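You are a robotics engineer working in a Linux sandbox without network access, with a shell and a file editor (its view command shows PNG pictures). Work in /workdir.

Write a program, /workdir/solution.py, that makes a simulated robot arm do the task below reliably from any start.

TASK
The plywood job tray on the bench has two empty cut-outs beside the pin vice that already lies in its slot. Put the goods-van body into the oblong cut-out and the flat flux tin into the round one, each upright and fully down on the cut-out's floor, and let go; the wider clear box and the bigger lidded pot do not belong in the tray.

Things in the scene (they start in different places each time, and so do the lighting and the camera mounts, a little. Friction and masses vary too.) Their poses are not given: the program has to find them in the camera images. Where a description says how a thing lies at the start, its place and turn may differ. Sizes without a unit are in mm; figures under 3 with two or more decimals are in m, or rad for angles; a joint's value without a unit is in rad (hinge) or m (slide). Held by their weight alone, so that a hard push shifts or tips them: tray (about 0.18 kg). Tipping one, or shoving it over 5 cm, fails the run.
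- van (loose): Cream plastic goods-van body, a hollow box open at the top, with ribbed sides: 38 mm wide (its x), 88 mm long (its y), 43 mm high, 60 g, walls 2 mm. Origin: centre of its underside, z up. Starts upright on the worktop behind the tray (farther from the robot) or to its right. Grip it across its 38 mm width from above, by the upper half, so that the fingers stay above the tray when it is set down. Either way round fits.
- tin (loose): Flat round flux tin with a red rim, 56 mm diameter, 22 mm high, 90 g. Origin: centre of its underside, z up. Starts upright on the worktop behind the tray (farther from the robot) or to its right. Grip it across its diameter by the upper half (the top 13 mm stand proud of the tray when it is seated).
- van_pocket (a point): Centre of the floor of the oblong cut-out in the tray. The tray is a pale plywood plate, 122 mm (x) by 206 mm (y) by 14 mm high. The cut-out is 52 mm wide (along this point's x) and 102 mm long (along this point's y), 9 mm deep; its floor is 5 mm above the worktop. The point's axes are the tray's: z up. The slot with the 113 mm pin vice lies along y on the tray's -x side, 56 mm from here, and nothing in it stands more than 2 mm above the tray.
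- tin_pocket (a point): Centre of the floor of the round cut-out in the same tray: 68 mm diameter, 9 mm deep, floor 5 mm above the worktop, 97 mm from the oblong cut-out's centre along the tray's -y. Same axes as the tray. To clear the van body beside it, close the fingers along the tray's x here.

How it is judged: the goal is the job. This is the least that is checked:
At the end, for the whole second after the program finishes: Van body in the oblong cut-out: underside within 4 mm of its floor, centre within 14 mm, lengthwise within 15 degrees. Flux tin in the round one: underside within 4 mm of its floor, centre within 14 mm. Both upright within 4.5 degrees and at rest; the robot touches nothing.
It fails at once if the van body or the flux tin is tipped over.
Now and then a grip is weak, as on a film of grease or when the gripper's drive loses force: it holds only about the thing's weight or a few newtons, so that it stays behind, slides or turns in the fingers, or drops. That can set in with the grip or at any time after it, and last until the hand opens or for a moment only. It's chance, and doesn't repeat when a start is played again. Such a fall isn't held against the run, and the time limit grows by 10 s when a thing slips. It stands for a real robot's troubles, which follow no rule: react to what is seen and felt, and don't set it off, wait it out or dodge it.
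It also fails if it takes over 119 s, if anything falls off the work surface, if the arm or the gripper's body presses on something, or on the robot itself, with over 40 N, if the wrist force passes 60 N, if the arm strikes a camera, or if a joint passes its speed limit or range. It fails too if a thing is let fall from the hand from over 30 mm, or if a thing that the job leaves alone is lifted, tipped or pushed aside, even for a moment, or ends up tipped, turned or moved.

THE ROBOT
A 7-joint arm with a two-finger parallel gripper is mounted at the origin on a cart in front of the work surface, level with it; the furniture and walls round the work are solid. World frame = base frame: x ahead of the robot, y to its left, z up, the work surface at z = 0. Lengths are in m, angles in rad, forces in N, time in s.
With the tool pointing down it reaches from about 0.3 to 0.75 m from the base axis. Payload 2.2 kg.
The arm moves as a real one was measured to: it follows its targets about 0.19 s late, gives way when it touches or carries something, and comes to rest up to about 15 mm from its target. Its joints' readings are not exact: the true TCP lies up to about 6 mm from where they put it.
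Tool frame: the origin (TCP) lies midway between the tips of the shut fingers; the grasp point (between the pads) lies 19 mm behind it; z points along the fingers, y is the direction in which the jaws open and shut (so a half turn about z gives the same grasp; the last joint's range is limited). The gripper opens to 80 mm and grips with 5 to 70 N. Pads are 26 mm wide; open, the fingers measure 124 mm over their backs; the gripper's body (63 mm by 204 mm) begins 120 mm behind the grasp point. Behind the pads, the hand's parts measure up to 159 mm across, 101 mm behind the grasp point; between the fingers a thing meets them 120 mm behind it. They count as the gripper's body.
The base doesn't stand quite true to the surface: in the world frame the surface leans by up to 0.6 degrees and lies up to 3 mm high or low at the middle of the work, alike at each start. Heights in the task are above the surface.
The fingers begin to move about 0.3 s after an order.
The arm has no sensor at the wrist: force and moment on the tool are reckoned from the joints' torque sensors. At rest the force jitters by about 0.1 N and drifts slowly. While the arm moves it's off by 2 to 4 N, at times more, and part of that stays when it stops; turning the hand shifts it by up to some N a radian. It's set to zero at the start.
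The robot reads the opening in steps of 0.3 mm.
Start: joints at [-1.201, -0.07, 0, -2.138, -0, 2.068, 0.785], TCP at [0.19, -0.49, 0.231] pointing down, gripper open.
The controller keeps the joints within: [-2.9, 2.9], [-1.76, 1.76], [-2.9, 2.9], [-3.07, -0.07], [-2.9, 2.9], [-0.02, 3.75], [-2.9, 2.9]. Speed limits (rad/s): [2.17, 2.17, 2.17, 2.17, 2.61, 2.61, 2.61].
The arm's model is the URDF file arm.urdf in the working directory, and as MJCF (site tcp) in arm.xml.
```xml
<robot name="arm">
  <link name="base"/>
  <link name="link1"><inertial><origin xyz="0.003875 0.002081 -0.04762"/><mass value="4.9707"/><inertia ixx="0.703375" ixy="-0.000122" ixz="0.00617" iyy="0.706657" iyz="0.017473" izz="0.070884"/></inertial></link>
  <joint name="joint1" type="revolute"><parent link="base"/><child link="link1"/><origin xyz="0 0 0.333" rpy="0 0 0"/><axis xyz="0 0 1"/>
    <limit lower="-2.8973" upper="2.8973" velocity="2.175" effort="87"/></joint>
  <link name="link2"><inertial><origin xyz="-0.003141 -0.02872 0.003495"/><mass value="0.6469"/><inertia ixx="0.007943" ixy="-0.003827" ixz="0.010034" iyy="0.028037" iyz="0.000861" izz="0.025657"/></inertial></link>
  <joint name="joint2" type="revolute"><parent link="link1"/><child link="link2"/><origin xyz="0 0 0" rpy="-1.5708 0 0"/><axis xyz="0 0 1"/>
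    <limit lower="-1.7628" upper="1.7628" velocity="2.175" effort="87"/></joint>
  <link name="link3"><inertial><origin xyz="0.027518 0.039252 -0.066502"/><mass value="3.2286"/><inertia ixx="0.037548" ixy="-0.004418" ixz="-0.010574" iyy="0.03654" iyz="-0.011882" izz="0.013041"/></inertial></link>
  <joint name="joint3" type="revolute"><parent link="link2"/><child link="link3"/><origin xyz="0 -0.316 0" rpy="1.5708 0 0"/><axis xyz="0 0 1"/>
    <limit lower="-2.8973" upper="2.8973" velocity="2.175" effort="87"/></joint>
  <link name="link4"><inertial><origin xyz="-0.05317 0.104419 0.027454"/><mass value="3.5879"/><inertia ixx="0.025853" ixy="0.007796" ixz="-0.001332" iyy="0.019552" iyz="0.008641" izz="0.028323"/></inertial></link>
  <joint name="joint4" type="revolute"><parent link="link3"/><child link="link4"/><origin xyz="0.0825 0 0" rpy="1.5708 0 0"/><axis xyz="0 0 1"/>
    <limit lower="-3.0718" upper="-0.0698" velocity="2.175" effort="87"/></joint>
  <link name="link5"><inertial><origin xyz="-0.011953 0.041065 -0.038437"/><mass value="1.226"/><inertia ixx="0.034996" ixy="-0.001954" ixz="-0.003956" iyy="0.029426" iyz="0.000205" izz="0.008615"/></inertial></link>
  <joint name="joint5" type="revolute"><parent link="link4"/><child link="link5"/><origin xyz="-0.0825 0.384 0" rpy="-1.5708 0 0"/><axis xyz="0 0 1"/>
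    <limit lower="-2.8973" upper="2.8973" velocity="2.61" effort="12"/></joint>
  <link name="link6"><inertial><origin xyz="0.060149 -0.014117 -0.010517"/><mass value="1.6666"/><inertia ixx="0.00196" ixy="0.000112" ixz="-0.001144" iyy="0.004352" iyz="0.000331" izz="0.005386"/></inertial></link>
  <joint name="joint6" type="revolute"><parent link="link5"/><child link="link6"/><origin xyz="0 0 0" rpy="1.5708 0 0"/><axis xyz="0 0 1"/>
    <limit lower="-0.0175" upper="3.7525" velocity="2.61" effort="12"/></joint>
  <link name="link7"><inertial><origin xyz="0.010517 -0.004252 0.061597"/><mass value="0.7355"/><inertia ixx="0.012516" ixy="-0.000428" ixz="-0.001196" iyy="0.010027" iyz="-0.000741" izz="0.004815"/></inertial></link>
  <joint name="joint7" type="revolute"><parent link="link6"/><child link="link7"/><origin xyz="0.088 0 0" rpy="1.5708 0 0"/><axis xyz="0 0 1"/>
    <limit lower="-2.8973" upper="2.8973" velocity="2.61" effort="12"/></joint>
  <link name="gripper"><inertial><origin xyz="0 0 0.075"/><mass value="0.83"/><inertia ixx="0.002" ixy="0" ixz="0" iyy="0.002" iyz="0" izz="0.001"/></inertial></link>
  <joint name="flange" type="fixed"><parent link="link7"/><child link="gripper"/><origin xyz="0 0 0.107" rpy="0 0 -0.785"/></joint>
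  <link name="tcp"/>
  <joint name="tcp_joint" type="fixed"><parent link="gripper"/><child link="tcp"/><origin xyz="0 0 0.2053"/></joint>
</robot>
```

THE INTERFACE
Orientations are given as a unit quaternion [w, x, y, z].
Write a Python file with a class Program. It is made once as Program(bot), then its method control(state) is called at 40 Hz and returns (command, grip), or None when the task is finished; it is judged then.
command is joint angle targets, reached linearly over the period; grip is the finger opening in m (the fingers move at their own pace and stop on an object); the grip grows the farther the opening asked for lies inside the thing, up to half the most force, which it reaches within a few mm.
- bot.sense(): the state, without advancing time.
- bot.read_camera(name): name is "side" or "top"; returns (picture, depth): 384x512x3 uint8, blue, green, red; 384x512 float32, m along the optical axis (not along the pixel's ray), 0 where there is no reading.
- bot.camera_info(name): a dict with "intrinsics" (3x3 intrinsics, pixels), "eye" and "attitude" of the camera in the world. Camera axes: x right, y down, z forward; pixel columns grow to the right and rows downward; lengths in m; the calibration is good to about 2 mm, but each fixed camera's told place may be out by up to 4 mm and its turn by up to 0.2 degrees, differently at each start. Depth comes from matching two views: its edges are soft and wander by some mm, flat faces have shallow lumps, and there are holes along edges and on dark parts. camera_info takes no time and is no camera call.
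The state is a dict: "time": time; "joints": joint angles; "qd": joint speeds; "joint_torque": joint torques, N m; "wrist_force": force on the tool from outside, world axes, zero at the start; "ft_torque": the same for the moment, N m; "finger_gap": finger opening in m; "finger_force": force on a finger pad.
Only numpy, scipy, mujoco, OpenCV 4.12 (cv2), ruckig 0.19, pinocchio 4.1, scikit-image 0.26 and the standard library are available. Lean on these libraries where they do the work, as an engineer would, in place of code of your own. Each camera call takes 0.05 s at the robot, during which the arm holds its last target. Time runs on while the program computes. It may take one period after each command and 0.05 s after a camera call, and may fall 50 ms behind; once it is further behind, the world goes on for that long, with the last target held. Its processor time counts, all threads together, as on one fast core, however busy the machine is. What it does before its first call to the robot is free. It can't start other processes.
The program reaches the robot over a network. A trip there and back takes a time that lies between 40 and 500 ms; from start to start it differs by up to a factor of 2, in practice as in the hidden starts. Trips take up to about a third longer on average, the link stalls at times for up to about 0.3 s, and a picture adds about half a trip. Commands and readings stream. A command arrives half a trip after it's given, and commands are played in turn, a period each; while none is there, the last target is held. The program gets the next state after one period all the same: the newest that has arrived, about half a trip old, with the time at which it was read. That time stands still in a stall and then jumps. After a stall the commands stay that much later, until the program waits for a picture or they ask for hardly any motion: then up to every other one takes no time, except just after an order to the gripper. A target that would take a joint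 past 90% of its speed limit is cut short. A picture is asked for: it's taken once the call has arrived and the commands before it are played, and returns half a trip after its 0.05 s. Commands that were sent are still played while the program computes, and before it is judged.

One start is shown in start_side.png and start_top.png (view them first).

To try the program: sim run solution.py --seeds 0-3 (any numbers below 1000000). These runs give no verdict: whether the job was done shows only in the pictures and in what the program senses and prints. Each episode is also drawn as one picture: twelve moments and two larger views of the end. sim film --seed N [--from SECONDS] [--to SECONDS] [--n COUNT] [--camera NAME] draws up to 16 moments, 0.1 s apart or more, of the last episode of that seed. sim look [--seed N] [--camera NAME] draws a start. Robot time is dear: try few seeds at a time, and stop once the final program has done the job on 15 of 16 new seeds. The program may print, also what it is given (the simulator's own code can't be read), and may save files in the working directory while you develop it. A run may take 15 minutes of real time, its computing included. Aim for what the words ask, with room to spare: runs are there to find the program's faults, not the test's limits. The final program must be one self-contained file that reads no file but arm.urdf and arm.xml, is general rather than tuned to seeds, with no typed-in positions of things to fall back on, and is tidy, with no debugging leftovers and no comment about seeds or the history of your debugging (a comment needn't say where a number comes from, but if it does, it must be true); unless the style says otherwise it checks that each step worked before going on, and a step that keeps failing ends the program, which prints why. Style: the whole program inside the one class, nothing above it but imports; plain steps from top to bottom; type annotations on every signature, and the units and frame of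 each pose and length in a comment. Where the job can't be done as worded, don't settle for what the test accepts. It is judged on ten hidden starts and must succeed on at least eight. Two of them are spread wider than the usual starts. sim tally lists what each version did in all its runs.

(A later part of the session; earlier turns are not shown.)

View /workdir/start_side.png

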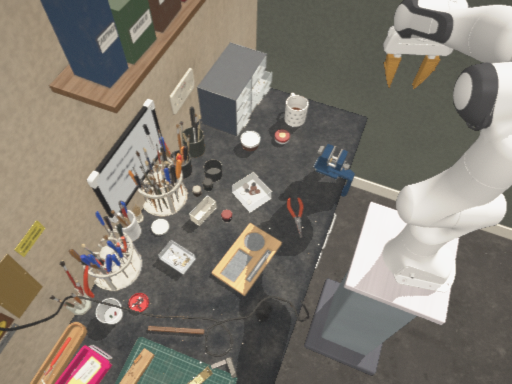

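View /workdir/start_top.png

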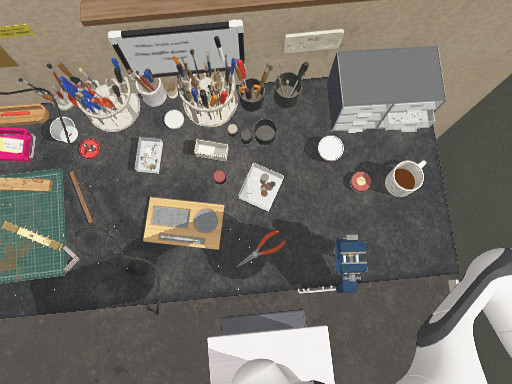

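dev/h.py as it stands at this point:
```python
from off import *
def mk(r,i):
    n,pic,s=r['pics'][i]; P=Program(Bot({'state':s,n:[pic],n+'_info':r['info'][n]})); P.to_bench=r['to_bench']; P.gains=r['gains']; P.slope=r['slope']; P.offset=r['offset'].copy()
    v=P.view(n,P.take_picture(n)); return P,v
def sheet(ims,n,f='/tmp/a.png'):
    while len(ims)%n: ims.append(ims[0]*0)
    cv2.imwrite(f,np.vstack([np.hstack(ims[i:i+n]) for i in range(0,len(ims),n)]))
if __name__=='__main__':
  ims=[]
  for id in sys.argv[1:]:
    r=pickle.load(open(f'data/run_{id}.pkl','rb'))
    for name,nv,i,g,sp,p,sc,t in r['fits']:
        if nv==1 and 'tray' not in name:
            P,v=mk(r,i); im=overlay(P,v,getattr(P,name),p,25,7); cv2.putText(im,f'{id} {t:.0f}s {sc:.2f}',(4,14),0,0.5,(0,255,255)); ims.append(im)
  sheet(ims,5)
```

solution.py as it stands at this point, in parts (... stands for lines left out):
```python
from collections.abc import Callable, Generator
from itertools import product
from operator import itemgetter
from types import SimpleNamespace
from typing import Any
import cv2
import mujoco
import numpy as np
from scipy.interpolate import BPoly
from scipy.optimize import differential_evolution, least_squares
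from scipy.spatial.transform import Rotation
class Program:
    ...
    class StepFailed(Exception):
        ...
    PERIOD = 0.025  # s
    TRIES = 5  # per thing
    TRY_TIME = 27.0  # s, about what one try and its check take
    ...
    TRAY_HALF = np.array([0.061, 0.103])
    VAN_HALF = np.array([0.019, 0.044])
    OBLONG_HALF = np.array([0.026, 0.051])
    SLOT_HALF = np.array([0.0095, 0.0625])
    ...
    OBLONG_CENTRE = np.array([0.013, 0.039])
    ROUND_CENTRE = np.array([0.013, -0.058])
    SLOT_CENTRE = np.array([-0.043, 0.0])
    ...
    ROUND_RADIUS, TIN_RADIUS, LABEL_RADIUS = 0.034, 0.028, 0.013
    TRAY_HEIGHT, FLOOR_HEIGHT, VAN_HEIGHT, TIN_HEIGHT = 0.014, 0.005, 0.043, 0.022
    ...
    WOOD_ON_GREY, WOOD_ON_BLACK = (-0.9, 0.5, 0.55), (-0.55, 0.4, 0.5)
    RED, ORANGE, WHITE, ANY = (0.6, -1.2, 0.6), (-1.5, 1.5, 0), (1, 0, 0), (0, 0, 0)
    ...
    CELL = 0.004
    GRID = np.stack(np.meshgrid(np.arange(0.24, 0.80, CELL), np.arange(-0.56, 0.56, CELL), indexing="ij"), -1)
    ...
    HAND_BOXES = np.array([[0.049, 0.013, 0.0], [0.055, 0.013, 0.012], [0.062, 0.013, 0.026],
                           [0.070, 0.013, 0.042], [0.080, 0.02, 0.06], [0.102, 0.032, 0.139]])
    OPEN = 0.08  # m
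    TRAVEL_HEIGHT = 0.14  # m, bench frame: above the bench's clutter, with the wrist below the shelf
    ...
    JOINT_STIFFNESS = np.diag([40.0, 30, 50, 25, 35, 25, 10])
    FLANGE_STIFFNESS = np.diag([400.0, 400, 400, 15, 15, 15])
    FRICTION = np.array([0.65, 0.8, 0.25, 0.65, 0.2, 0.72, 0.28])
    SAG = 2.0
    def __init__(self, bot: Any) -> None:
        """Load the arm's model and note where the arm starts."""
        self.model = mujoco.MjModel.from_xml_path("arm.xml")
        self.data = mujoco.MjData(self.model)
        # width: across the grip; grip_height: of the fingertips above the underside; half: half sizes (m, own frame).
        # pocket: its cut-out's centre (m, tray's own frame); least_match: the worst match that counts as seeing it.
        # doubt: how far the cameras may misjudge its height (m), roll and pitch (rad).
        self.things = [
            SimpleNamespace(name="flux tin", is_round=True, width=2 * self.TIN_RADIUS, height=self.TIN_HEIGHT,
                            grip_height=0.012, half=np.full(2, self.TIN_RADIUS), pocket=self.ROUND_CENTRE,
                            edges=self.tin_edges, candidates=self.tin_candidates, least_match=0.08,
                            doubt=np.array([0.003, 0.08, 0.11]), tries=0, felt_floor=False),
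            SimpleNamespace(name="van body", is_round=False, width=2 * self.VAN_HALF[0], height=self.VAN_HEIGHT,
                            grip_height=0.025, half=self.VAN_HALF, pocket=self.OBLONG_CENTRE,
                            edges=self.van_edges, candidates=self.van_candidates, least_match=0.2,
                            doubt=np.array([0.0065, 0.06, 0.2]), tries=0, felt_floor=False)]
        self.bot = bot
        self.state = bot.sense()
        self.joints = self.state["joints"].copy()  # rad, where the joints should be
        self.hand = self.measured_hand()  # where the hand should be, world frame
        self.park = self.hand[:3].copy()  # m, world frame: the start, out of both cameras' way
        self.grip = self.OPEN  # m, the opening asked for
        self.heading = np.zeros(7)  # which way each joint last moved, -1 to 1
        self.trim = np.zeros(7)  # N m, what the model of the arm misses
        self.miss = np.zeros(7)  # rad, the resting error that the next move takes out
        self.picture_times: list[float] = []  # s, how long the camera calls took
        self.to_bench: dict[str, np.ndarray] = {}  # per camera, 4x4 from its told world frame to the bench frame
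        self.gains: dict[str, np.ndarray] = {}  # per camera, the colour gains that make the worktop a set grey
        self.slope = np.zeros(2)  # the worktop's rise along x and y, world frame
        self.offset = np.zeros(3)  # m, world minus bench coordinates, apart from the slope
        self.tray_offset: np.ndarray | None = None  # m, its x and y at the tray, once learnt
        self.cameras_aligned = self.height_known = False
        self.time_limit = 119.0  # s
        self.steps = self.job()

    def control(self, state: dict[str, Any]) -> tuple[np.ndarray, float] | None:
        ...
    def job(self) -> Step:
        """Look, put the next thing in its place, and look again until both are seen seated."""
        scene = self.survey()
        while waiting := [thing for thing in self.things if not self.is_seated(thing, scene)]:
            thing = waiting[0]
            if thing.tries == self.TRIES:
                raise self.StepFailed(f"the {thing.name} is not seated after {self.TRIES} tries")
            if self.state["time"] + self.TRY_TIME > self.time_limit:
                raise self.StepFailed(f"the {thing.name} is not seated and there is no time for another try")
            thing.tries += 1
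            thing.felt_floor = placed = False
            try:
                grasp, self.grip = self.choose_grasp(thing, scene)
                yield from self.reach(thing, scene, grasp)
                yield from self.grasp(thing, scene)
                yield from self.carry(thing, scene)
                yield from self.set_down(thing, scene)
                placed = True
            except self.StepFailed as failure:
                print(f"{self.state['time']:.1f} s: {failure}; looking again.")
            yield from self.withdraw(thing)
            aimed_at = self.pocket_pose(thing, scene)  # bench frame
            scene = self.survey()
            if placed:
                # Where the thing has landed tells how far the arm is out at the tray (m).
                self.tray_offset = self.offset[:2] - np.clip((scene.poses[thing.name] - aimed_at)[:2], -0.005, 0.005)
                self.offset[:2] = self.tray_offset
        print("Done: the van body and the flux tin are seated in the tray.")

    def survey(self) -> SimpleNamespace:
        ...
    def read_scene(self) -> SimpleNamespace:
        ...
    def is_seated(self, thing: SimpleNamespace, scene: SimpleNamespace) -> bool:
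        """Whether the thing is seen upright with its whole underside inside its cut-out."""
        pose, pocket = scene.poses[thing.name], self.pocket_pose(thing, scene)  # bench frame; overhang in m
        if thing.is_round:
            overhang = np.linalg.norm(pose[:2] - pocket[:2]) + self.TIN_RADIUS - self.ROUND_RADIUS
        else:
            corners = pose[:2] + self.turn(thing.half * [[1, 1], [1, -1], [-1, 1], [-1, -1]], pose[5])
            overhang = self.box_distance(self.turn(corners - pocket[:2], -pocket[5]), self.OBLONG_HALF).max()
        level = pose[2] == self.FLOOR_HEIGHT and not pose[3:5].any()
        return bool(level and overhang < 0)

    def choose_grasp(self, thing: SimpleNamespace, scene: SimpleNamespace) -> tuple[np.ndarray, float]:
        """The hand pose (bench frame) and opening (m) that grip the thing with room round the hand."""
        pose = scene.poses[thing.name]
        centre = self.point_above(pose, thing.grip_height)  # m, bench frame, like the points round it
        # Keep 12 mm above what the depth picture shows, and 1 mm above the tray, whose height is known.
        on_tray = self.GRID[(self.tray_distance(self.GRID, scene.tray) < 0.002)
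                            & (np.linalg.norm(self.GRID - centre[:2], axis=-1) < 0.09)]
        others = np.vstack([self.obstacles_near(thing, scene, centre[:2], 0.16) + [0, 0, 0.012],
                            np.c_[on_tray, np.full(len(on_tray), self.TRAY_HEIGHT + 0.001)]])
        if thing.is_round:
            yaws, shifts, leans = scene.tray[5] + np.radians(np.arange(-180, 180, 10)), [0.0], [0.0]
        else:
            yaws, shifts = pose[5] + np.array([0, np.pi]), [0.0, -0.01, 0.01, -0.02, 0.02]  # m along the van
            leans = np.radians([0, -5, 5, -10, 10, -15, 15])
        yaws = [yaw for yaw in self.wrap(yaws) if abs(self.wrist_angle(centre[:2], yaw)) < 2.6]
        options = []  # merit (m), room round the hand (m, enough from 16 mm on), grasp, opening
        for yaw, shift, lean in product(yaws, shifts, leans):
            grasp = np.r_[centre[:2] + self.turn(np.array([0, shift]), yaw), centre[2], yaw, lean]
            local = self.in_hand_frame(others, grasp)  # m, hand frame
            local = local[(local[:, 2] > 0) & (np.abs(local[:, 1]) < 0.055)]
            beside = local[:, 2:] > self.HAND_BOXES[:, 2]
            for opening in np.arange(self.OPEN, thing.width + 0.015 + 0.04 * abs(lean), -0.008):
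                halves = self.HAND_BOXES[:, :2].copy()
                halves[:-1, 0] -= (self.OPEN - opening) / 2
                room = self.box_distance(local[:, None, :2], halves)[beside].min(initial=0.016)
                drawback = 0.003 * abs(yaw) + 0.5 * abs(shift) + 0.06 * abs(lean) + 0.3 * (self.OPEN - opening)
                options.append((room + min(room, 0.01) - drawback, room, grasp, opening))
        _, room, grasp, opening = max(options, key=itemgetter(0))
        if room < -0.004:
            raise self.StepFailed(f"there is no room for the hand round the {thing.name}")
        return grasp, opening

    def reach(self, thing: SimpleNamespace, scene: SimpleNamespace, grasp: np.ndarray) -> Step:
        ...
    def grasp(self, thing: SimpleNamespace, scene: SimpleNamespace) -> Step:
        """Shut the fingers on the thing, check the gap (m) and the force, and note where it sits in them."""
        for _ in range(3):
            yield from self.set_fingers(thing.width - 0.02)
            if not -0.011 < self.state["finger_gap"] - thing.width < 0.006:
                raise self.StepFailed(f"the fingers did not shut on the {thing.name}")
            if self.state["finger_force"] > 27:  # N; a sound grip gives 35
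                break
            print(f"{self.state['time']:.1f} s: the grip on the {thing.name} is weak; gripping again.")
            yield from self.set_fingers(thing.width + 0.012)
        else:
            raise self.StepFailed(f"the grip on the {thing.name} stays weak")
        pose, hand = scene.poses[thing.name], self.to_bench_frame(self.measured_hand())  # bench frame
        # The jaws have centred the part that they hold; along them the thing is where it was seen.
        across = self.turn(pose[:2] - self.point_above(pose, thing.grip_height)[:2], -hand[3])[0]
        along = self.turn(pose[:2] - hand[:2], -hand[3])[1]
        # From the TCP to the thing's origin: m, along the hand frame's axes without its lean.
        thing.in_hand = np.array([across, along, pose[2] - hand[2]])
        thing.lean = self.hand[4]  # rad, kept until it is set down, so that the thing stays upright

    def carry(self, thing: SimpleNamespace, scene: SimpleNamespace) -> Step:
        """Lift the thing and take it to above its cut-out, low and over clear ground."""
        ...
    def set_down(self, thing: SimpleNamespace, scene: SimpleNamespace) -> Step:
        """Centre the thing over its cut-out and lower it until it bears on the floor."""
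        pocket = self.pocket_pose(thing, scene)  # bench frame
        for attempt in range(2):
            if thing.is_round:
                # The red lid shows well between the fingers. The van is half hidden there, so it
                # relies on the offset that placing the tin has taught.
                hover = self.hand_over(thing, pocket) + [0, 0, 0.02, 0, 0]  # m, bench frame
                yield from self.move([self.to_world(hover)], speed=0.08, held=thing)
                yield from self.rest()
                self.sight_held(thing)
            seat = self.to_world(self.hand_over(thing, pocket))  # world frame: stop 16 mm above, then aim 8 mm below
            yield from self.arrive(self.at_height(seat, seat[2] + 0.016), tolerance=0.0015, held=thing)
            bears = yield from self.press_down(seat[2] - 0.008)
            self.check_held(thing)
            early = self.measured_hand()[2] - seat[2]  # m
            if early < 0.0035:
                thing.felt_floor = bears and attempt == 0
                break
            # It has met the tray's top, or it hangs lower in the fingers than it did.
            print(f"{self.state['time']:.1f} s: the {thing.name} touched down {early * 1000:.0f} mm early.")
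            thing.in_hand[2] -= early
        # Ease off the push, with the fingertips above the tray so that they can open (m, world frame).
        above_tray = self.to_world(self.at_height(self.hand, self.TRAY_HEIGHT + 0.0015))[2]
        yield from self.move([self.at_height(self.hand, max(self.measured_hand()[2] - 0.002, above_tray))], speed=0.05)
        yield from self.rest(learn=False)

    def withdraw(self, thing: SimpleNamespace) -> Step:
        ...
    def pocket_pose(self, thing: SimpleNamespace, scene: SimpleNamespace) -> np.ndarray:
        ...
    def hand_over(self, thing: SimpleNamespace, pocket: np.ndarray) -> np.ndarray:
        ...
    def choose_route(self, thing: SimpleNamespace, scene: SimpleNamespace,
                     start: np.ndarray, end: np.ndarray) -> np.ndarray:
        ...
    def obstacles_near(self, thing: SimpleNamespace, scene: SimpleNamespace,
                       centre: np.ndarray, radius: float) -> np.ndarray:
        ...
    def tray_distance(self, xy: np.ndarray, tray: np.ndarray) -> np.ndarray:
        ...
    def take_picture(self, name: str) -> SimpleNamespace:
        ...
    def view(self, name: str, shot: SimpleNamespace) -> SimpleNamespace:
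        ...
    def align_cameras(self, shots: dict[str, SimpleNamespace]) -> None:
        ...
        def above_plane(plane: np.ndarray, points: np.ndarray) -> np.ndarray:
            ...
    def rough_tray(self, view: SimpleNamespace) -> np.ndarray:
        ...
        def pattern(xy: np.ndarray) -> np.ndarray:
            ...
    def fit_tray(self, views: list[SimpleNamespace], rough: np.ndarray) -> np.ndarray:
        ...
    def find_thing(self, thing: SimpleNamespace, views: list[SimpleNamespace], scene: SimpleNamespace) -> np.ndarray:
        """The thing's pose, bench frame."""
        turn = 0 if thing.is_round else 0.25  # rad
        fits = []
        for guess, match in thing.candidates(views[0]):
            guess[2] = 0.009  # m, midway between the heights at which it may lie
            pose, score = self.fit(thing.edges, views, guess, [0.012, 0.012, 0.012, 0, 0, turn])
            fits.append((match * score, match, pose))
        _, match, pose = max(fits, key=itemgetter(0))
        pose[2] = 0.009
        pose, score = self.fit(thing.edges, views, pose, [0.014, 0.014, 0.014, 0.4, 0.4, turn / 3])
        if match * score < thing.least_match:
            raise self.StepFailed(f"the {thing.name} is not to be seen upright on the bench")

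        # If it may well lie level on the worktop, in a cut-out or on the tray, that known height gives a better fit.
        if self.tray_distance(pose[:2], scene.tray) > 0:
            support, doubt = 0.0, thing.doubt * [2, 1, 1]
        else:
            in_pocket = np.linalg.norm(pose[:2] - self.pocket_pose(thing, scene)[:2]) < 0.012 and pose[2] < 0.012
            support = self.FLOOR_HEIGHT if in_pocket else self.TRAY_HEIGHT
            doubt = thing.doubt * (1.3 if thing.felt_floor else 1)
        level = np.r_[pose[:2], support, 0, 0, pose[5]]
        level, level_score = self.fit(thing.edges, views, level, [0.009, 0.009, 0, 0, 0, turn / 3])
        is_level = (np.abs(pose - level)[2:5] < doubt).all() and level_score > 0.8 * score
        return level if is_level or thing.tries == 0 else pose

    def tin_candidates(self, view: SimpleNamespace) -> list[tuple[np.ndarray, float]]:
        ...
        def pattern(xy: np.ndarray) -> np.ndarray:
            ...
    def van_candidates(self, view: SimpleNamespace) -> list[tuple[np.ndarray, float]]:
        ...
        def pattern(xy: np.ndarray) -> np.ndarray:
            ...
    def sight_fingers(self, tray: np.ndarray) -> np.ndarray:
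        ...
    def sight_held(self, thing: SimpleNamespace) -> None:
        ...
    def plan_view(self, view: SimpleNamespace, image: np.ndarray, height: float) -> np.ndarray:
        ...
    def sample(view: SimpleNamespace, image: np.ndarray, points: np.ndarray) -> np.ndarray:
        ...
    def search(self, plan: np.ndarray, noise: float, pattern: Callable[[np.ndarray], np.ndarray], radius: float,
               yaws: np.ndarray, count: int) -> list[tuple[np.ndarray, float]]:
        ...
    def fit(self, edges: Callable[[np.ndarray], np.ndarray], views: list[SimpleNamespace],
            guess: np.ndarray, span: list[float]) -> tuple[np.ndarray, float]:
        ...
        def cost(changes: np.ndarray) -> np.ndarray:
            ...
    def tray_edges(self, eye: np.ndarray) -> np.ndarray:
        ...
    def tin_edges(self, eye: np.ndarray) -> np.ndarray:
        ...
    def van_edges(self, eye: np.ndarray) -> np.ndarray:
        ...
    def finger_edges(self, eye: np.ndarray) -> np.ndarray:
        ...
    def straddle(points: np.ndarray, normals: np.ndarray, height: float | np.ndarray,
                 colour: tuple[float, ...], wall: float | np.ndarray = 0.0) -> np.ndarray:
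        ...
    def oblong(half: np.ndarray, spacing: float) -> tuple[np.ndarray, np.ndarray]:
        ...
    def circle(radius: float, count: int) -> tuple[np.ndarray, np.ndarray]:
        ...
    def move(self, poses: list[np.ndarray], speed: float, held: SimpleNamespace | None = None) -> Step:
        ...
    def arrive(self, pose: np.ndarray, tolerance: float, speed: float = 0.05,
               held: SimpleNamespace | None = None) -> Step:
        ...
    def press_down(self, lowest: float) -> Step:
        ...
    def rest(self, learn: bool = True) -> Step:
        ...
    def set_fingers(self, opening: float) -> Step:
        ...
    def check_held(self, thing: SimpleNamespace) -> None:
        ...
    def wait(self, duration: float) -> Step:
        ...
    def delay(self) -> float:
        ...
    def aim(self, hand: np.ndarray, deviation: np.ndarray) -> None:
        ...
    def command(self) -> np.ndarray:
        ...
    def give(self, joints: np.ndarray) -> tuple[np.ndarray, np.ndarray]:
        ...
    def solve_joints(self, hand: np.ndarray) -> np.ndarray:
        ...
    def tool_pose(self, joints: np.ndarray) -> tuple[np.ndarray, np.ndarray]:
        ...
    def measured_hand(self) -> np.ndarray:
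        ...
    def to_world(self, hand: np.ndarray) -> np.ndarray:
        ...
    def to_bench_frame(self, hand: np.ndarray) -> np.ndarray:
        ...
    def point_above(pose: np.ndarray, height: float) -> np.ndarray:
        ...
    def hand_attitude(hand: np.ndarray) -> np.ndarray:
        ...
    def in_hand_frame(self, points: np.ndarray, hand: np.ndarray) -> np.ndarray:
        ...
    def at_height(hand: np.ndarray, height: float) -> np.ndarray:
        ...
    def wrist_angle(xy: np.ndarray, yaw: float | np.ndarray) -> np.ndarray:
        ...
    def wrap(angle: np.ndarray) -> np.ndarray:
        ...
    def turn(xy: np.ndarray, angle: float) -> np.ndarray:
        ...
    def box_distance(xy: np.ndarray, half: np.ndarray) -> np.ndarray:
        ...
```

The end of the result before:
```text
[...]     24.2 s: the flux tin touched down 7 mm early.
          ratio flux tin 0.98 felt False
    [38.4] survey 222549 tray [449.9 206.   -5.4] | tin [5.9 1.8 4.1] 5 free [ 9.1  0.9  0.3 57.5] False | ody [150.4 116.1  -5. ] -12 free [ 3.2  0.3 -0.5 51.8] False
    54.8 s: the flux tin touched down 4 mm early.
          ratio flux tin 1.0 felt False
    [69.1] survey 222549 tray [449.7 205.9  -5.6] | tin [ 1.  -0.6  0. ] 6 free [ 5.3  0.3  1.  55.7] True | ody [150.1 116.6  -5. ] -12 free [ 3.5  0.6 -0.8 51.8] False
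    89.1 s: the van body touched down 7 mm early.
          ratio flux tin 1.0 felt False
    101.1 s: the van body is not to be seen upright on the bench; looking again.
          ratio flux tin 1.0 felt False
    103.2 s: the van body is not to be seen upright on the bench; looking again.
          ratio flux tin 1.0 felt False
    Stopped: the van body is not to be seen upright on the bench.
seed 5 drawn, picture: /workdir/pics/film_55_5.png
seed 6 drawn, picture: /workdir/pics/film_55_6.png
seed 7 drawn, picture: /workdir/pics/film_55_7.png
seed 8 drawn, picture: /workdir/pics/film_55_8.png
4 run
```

```bash
cd /workdir/dev; cat > n.py <<'E'
from h import *
r=pickle.load(open('data/run_222549.pkl','rb')); pickle.dump(r,open('data/lean_far.pkl','wb')); n=len(r['pics'])
for f in r['fits'][-5:]: print(f[0],fmt(f[3]),fmt(f[5]),f[6])
P,v=mk(r,n-2); _,v2=mk(r,n-1); print([(fmt(g),m) for g,m in P.van_candidates(v)])
f=r['fits'][-1]; g=np.array([.478,.243,.009,0,-.2,-.1]); p,s=P.fit(P.van_edges,[v,v2],g,[.014,.014,.014,.3,.3,.1]); print(fmt(p),s)
h=cv2.resize(cv2.applyColorMap(np.clip(P.plan_view(v,np.nan_to_num(v.points[...,2]),.025)[40:85,178:223][::-1,::-1]/.05*255,0,255).astype('u1'),cv2.COLORMAP_TURBO),(432,432),interpolation=0)
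sheet([overlay(P,x,e,q,27,8) for x in (v,v2) for e,q in ((lambda e:P.van_edges(e)[:1]*0,p),(P.van_edges,f[5]),(P.van_edges,p))]+[h],4)
E
python n.py
```

View /tmp/a.png

```text
van_edges [472. 244.   9.   0.   0.   0.] [467.4 243.2  10.6   0.    0.   -5.3] 0.3249959345078277
van_edges [564. -40.   9.   0.   0. -30.] [559.7 -44.4  -2.9   0.    0.  -30. ] 0.32008223313222534
van_edges [ 528. -428.    9.    0.    0.   10.] [ 537.8 -439.9   11.6    0.     0.    -4.3] 0.14750560771504515
van_edges [536. 448.   9.   0.   0. -70.] [532.3 436.1  -0.7   0.    0.  -70.7] 0.09721112715251014
van_edges [467.4 243.2   9.    0.    0.   -5.3] [467.9 242.4  11.   -1.4  -1.   -5.7] 0.32862788590094016
[(array([472., 244.,   0.,   0.,   0.,   0.]), np.float64(0.5667288899421692)), (array([564., -40.,   0.,   0.,   0., -30.]), np.float64(0.5066404342651367)), (array([ 528., -428.,    0.,    0.,    0.,   10.]), np.float64(0.47127318382263184)), (array([536., 448.,   0.,   0.,   0., -70.]), np.float64(0.4354328215122223))]
[474.8 241.6  11.2  -1.4 -23.2  -5.6] 0.36065180968277044
```

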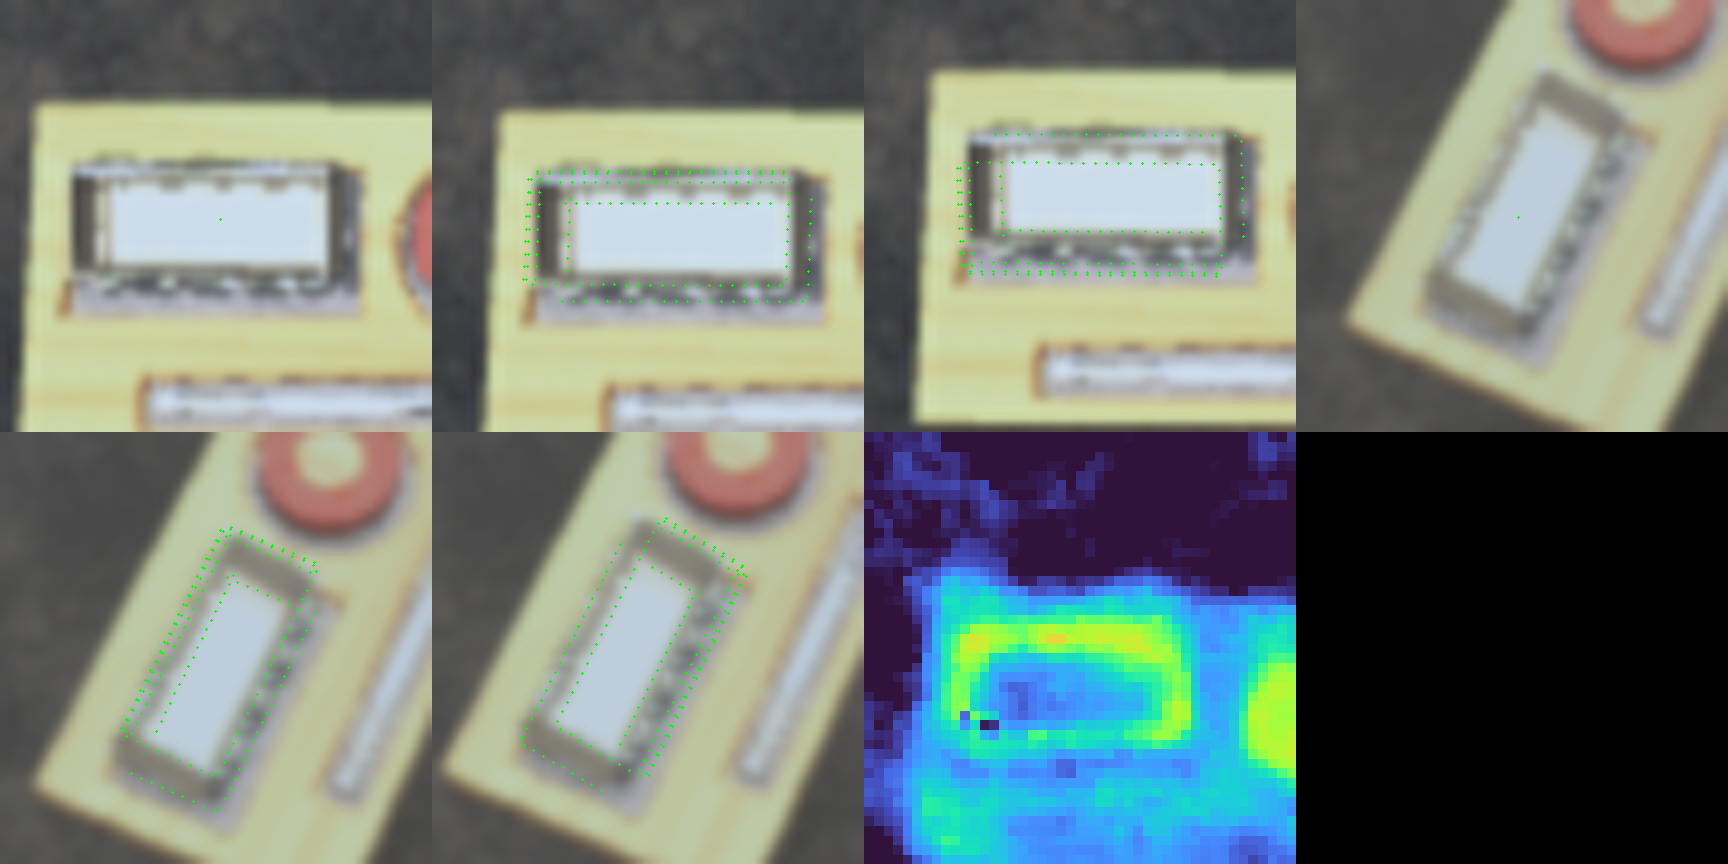

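```bash
cd /workdir; python - <<'E'
s=open('solution.py').read()
def rep(a,b):
    global s
    assert a in s,a
    s=s.replace(a,b)
def between(a,b,new):
    global s
    i=s.index(a); j=s.index(b,i); s=s[:i]+new+s[j:]
between("        for attempt in range(2):\n            if thing.is_round:","        # Ease off the push",'''        if thing.is_round:
            # The red lid shows well between the fingers. The van is half hidden there, so it
            # relies on the offset that placing the tin has taught.
            hover = self.hand_over(thing, pocket) + [0, 0, 0.02, 0, 0]  # m, bench frame
            yield from self.move([self.to_world(hover)], speed=0.08, held=thing)
            yield from self.rest()
            self.sight_held(thing)
        seat = self.to_world(self.hand_over(thing, pocket))  # world frame: stop 16 mm above, then aim 8 mm below
        yield from self.arrive(self.at_height(seat, seat[2] + 0.016), tolerance=0.0015, held=thing)
        bears = yield from self.press_down(seat[2] - 0.008)
        self.check_held(thing)
        # Touching down high means that it has met the tray's top or has slid in the fingers.
        thing.felt_floor = bears and self.measured_hand()[2] - seat[2] < 0.004 and not thing.askew
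        if not thing.felt_floor:
            print(f"{self.state['time']:.1f} s: the {thing.name} did not touch down cleanly; it will be seated again.")
''')
rep("so that the thing stays upright\n","""so that the thing stays upright
        # Pads that lie flat on a thing sink in by a good 1 mm; a wider gap means that they hold it askew.
        thing.askew = thing.lean == 0 and self.state["finger_gap"] > thing.width - 0.0005 and self.is_firm()
""")
rep('if self.state["finger_force"] > 27:  # N; a sound grip gives 35','if self.state["finger_force"] > 27:  # N; a sound grip gives 35')
rep(" and self.is_firm()","")
rep('"""Whether the thing is seen upright with its whole underside inside its cut-out."""','"""Whether the thing was felt on its cut-out\'s floor and is seen upright with its whole underside inside."""')
rep("return bool(level and overhang < 0)","return bool(thing.felt_floor and level and overhang < 0)")
rep("doubt=np.array([0.003, 0.08, 0.11]), tries=0, felt_floor=False)","doubt=np.array([0.0035, 0.1, 0.13]), tries=0, felt_floor=False, lookalikes=[])")
rep("doubt=np.array([0.0065, 0.06, 0.2]), tries=0, felt_floor=False)","doubt=np.array([0.0065, 0.08, 0.2]), tries=0, felt_floor=False, lookalikes=[])")
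rep("least_match=0.2,","least_match=0.12,")
between("        fits = []\n        for guess, match in thing.candidates","        # If it may well lie level",'''        fits = []
        for guess, match in thing.candidates(views[0]):
            guess[2] = 0.009  # m, midway between the heights at which it may lie
            pose, score = self.fit(thing.edges, views, guess, [0.012, 0.012, 0.012, 0, 0, turn])
            # What matched in the same place (m) before the thing was moved is something else.
            known = [merit for merit, other in thing.lookalikes if np.linalg.norm(other[:2] - pose[:2]) < 0.025]
            fits.append((match * score - max(known, default=0), pose))
        (merit, pose), *others = sorted(fits, key=itemgetter(0), reverse=True)
        if merit < thing.least_match:
            raise self.StepFailed(f"the {thing.name} is not to be seen upright on the bench")
        if thing.tries == 0 and not thing.lookalikes:
            thing.lookalikes = others
        pose[2] = 0.009
        pose, score = self.fit(thing.edges, views, pose, [0.014, 0.014, 0.014, 0.4, 0.4, turn / 3])

''')
rep("""            support = self.FLOOR_HEIGHT if in_pocket else self.TRAY_HEIGHT
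            doubt = thing.doubt * (1.3 if thing.felt_floor else 1)
""","""            support, doubt = self.FLOOR_HEIGHT if in_pocket else self.TRAY_HEIGHT, thing.doubt
""")
rep("is not seated and there is no time","is not known to be seated and there is no time")
rep("is not seated after","is not known to be seated after")
rep("        # doubt: how far the cameras may misjudge its height (m), roll and pitch (rad).\n","        # doubt: how far the cameras may misjudge its height (m), roll and pitch (rad).\n        # lookalikes: the merit and pose (bench frame) of the runners-up in the first pictures.\n")
open('solution.py','w').write(s)
E
awk 'length>120' solution.py
sed -i "s/if th.tries==1: h/if th.tries==1 and not th.is_round: h/" dev/rim.txt
cat solution.py dev/wrap.txt dev/rim.txt > dev/rimtest.py; sim run dev/rimtest.py --seeds 5,6,8 | grep -v '_edges\|ratio flux'
```

```text
                raise self.StepFailed(f"the {thing.name} is not known to be seated and there is no time for another try")
seed 5: ran (106.75 s, 6.03 s of it while the program computed)
  peaks (forces smoothed over 0.04 s; joint_speed as a share of its limit): {'wrist_N': 12.32, 'joint_speed': 0.63}
  printed:
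    [1.1] survey 223688 tray [418.6 162.3  13.5] | tin [  42.3 -431.8   -5. ] -14 free [-4.2 -3.  -1.6 45.5] False | ody [184.1  40.5  -5. ] -15 free [ 2.2  1.2 -4.2 48.2] False
    [14.3] pressed True z-lowest 18.2 xy [ 0.5 -0.2] Fz 10.0
    [18.3] grasp flux tin 52.1 35.2 yaw/lean [73.5  0. ] [  0.   -0.5 -11.3] off [ 3.3 -2.7  6.3]
    [28.9] pressed True z-lowest 6.2 xy [1.2 0.6] Fz 4.7
    [35.9] survey 223688 tray [418.6 162.1  13.6] | tin [-0.2  0.8  0. ] -14 free [ 4.7 -2.3 -0.  51.3] True | ody [184.3  40.3  -5. ] -15 free [ 2.   1.5 -4.7 48.1] False
    [46.4] grasp van body 36.3 35.0 yaw/lean [-1.2  0. ] [  0.    0.4 -24.7] off [5.  2.5 6.3]
    [52.2] pressed True z-lowest 15.7 xy [0.8 0.7] Fz 12.0
    52.2 s: the van body did not touch down cleanly; it will be seated again.
          ratio van body 0.72 felt False
    [59.6] survey 223688 tray [418.3 161.9  13.8] | tin [-0.1  0.7  0. ] -14 free [ 4.7 -1.6 -0.6 51.2] True | ody [-8.7 -1.7  7.7] -1 free [12.7 -1.3 10.9 33.6] False
    [69.7] grasp van body 37.1 34.1 yaw/lean [12.8  0. ] [ -4.7   0.2 -24.6] off [9.9 5.8 6.3]
    [74.3] pressed True z-lowest 14.9 xy [1.2 0.7] Fz 10.8
    74.3 s: the van body did not touch down cleanly; it will be seated again.
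          ratio van body 0.99 felt False
    [81.7] survey 223688 tray [418.9 162.1  13.5] | tin [-0.3  0.9  0. ] -13 free [ 5.1 -1.8 -0.2 51.5] True | ody [5.4 1.1 0. ] -1 free [ 6.8 -1.4 -0.1 39.4] False
    [92.0] grasp van body 36.3 34.9 yaw/lean [12.3  0. ] [  0.    0.9 -24.8] off [4.9 3.4 6.3]
    [96.6] pressed True z-lowest 7.9 xy [1.  0.4] Fz 5.4
          ratio van body 0.96 felt True
    [104.1] survey 223688 tray [418.8 162.1  13.5] | tin [-0.4  0.7  0. ] -14 free [ 4.9 -2.8  1.  51.5] True | ody [1.3 0.2 0. ] 1 free [ 9.7 -2.  -0.8 40.3] True
    Done: the van body and the flux tin are seated in the tray.
seed 6: ran (116.84 s, 6.88 s of it while the program computed)
  peaks (forces smoothed over 0.04 s; joint_speed as a share of its limit): {'wrist_N': 8.52, 'joint_speed': 0.62}
  printed:
    [0.9] survey 232349 tray [409.  180.2  15. ] | tin [222.3  -2.7  -5. ] -15 free [ 2.  -4.   1.4 53.4] False | ody [-106.7 -520.6   -5. ] -29 free [ 2.7 -1.8  0.2 47.8] False
    [11.0] pressed True z-lowest 17.7 xy [ 0.8 -0.6] Fz 9.8
    [13.6] grasp flux tin 52.1 35.1 yaw/lean [15.  0.] [  0.    0.9 -11.4] off [2.6 1.7 4.9]
    [21.1] pressed True z-lowest 7.3 xy [1.3 0.3] Fz 4.7
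    [27.9] survey 232349 tray [409.  180.2  15. ] | tin [ 1.5 -0.7  0. ] -15 free [ 6.  -1.8  2.1 54.6] True | ody [-106.7 -520.4   -5. ] -30 free [ 2.3 -1.7  0.5 47.8] False
    [36.1] grasp van body 36.3 34.9 yaw/lean [-14.6   0. ] [  0.    1.3 -24.9] off [3.  2.1 4.9]
    [45.9] pressed True z-lowest 12.3 xy [1.  3.1] Fz 8.9
    45.9 s: the van body did not touch down cleanly; it will be seated again.
          ratio van body 0.93 felt False
    [53.3] survey 232349 tray [409.2 180.   14.9] | tin [ 1.4 -0.4  0. ] -15 free [ 6.1  0.2  1.7 55. ] True | ody [ -0.3 -15.7   5. ] -1 free [10.  -6.6  0.9 41.8] False
    [63.3] grasp van body 36.3 35.0 yaw/lean [14.4  0. ] [ -0.4  -2.9 -24.8] off [-2.4  7.3  4.9]
    [63.5] grip force fell to 5.5
    64.3 s: the van body slipped out of the fingers; looking again.
          ratio van body 0.92 felt False
    [70.5] survey 232349 tray [409.  180.1  15.1] | tin [ 1.6 -0.5  0. ] -15 free [ 6.7 -1.2  3.6 55.1] True | ody [ -7.4 -13.9   7. ] -1 free [12.  -6.   2.5 43.8] False
    [80.5] grasp van body 35.2 34.9 yaw/lean [14.2  0. ] [ -1.1  -2.8 -24.8] off [-2.4  7.3  4.9]
    [84.8] pressed True z-lowest 12.4 xy [3.7 1.1] Fz 7.7
    84.8 s: the van body did not touch down cleanly; it will be seated again.
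          ratio van body 0.99 felt False
    [92.3] survey 232349 tray [407.  179.7  15.5] | tin [ 1.5 -0.6  0. ] -16 free [ 6.  -1.7  3.3 54.5] True | ody [3.5 2.  0. ] -1 free [ 5.8 -0.6  1.5 44.5] False
    [102.3] grasp van body 35.5 35.0 yaw/lean [14.8  0. ] [  0.    0.7 -25.4] off [-2.9  4.9  4.9]
    [106.9] pressed True z-lowest 7.9 xy [1.9 0.2] Fz 4.9
          ratio van body 0.98 felt True
    [114.2] survey 232349 tray [406.7 179.4  15.8] | tin [ 1.6 -0.3  0. ] -16 free [ 6.6 -2.6  4.  54.4] True | ody [-2.7  0.3  0. ] -1 free [ 3.9 -0.6  3.4 43.5] True
    Done: the van body and the flux tin are seated in the tray.
seed 8: ran (103.27 s, 5.83 s of it while the program computed)
  peaks (forces smoothed over 0.04 s; joint_speed as a share of its limit): {'wrist_N': 11.06, 'joint_speed': 0.63}
  printed:
    [1.1] survey 222549 tray [449.7 205.8  -5.8] | tin [213.9  32.   -5. ] 6 free [ 0.6 -0.3 -0.1 50.6] False | ody [149.6 117.3  -5. ] -12 free [ 2.9  0.7 -0.5 51.9] False
    [12.3] pressed True z-lowest 18.3 xy [ 0.6 -0.4] Fz 9.1
    [15.2] grasp flux tin 52.1 35.1 yaw/lean [34.2  0. ] [  0.    1.1 -11.1] off [5.  3.5 7.3]
    [22.8] pressed True z-lowest 6.5 xy [0.7 0.1] Fz 3.5
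    [30.3] survey 222549 tray [449.7 205.9  -5.6] | tin [ 0.5 -0.3  0. ] 6 free [ 5.1  0.9  2.  55.5] True | ody [150.2 116.7  -5. ] -12 free [ 3.   0.2 -0.5 51.9] False
    [41.2] grasp van body 36.3 35.0 yaw/lean [-17.7   0. ] [  0.    0.8 -24.9] off [4.9 4.7 7.3]
    [47.0] pressed True z-lowest 15.4 xy [2.1 0.4] Fz 9.6
    47.0 s: the van body did not touch down cleanly; it will be seated again.
          ratio van body 0.98 felt False
    [54.7] survey 222549 tray [450.5 205.8  -6. ] | tin [ 0.1 -0.3  0. ] 6 free [ 5.1 -0.2  1.2 55.6] True | ody [ 5.3 -1.3  9. ] 1 free [12.5 -2.4  2.1 35.6] False
    [65.3] grasp van body 37.1 34.1 yaw/lean [-5.5  0. ] [  0.    0.8 -24.7] off [-0.4  6.   7.3]
    [69.9] pressed True z-lowest 16.3 xy [0.9 0.2] Fz 10.4
    69.9 s: the van body did not touch down cleanly; it will be seated again.
          ratio van body 0.99 felt False
    [77.7] survey 222549 tray [450.2 206.   -5.9] | tin [ 0.4 -0.3  0. ] 6 free [ 5.  -0.1  3.5 55.5] True | ody [0.4 0.6 0. ] 0 free [ 7.3 -0.5  0.3 50.7] False
    [88.3] grasp van body 36.3 35.0 yaw/lean [-6.3  0. ] [  0.    0.7 -25. ] off [-0.6  5.2  7.3]
    [93.1] pressed True z-lowest 7.9 xy [0.8 0.3] Fz 5.5
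          ratio van body 0.98 felt True
    [100.7] survey 222549 tray [449.8 205.9  -5.7] | tin [ 0.5 -0.3  0. ] 6 free [ 5.  -0.5  0.2 55.5] True | ody [-4.2  0.7  0. ] -1 free [ 6.9 -0.5  1.7 53.6] True
    Done: the van body and the flux tin are seated in the tray.
seed 5 drawn, picture: /workdir/pics/film_58_5.png
seed 6 drawn, picture: /workdir/pics/film_58_6.png
seed 8 drawn, picture: /workdir/pics/film_58_8.png
3 run
```

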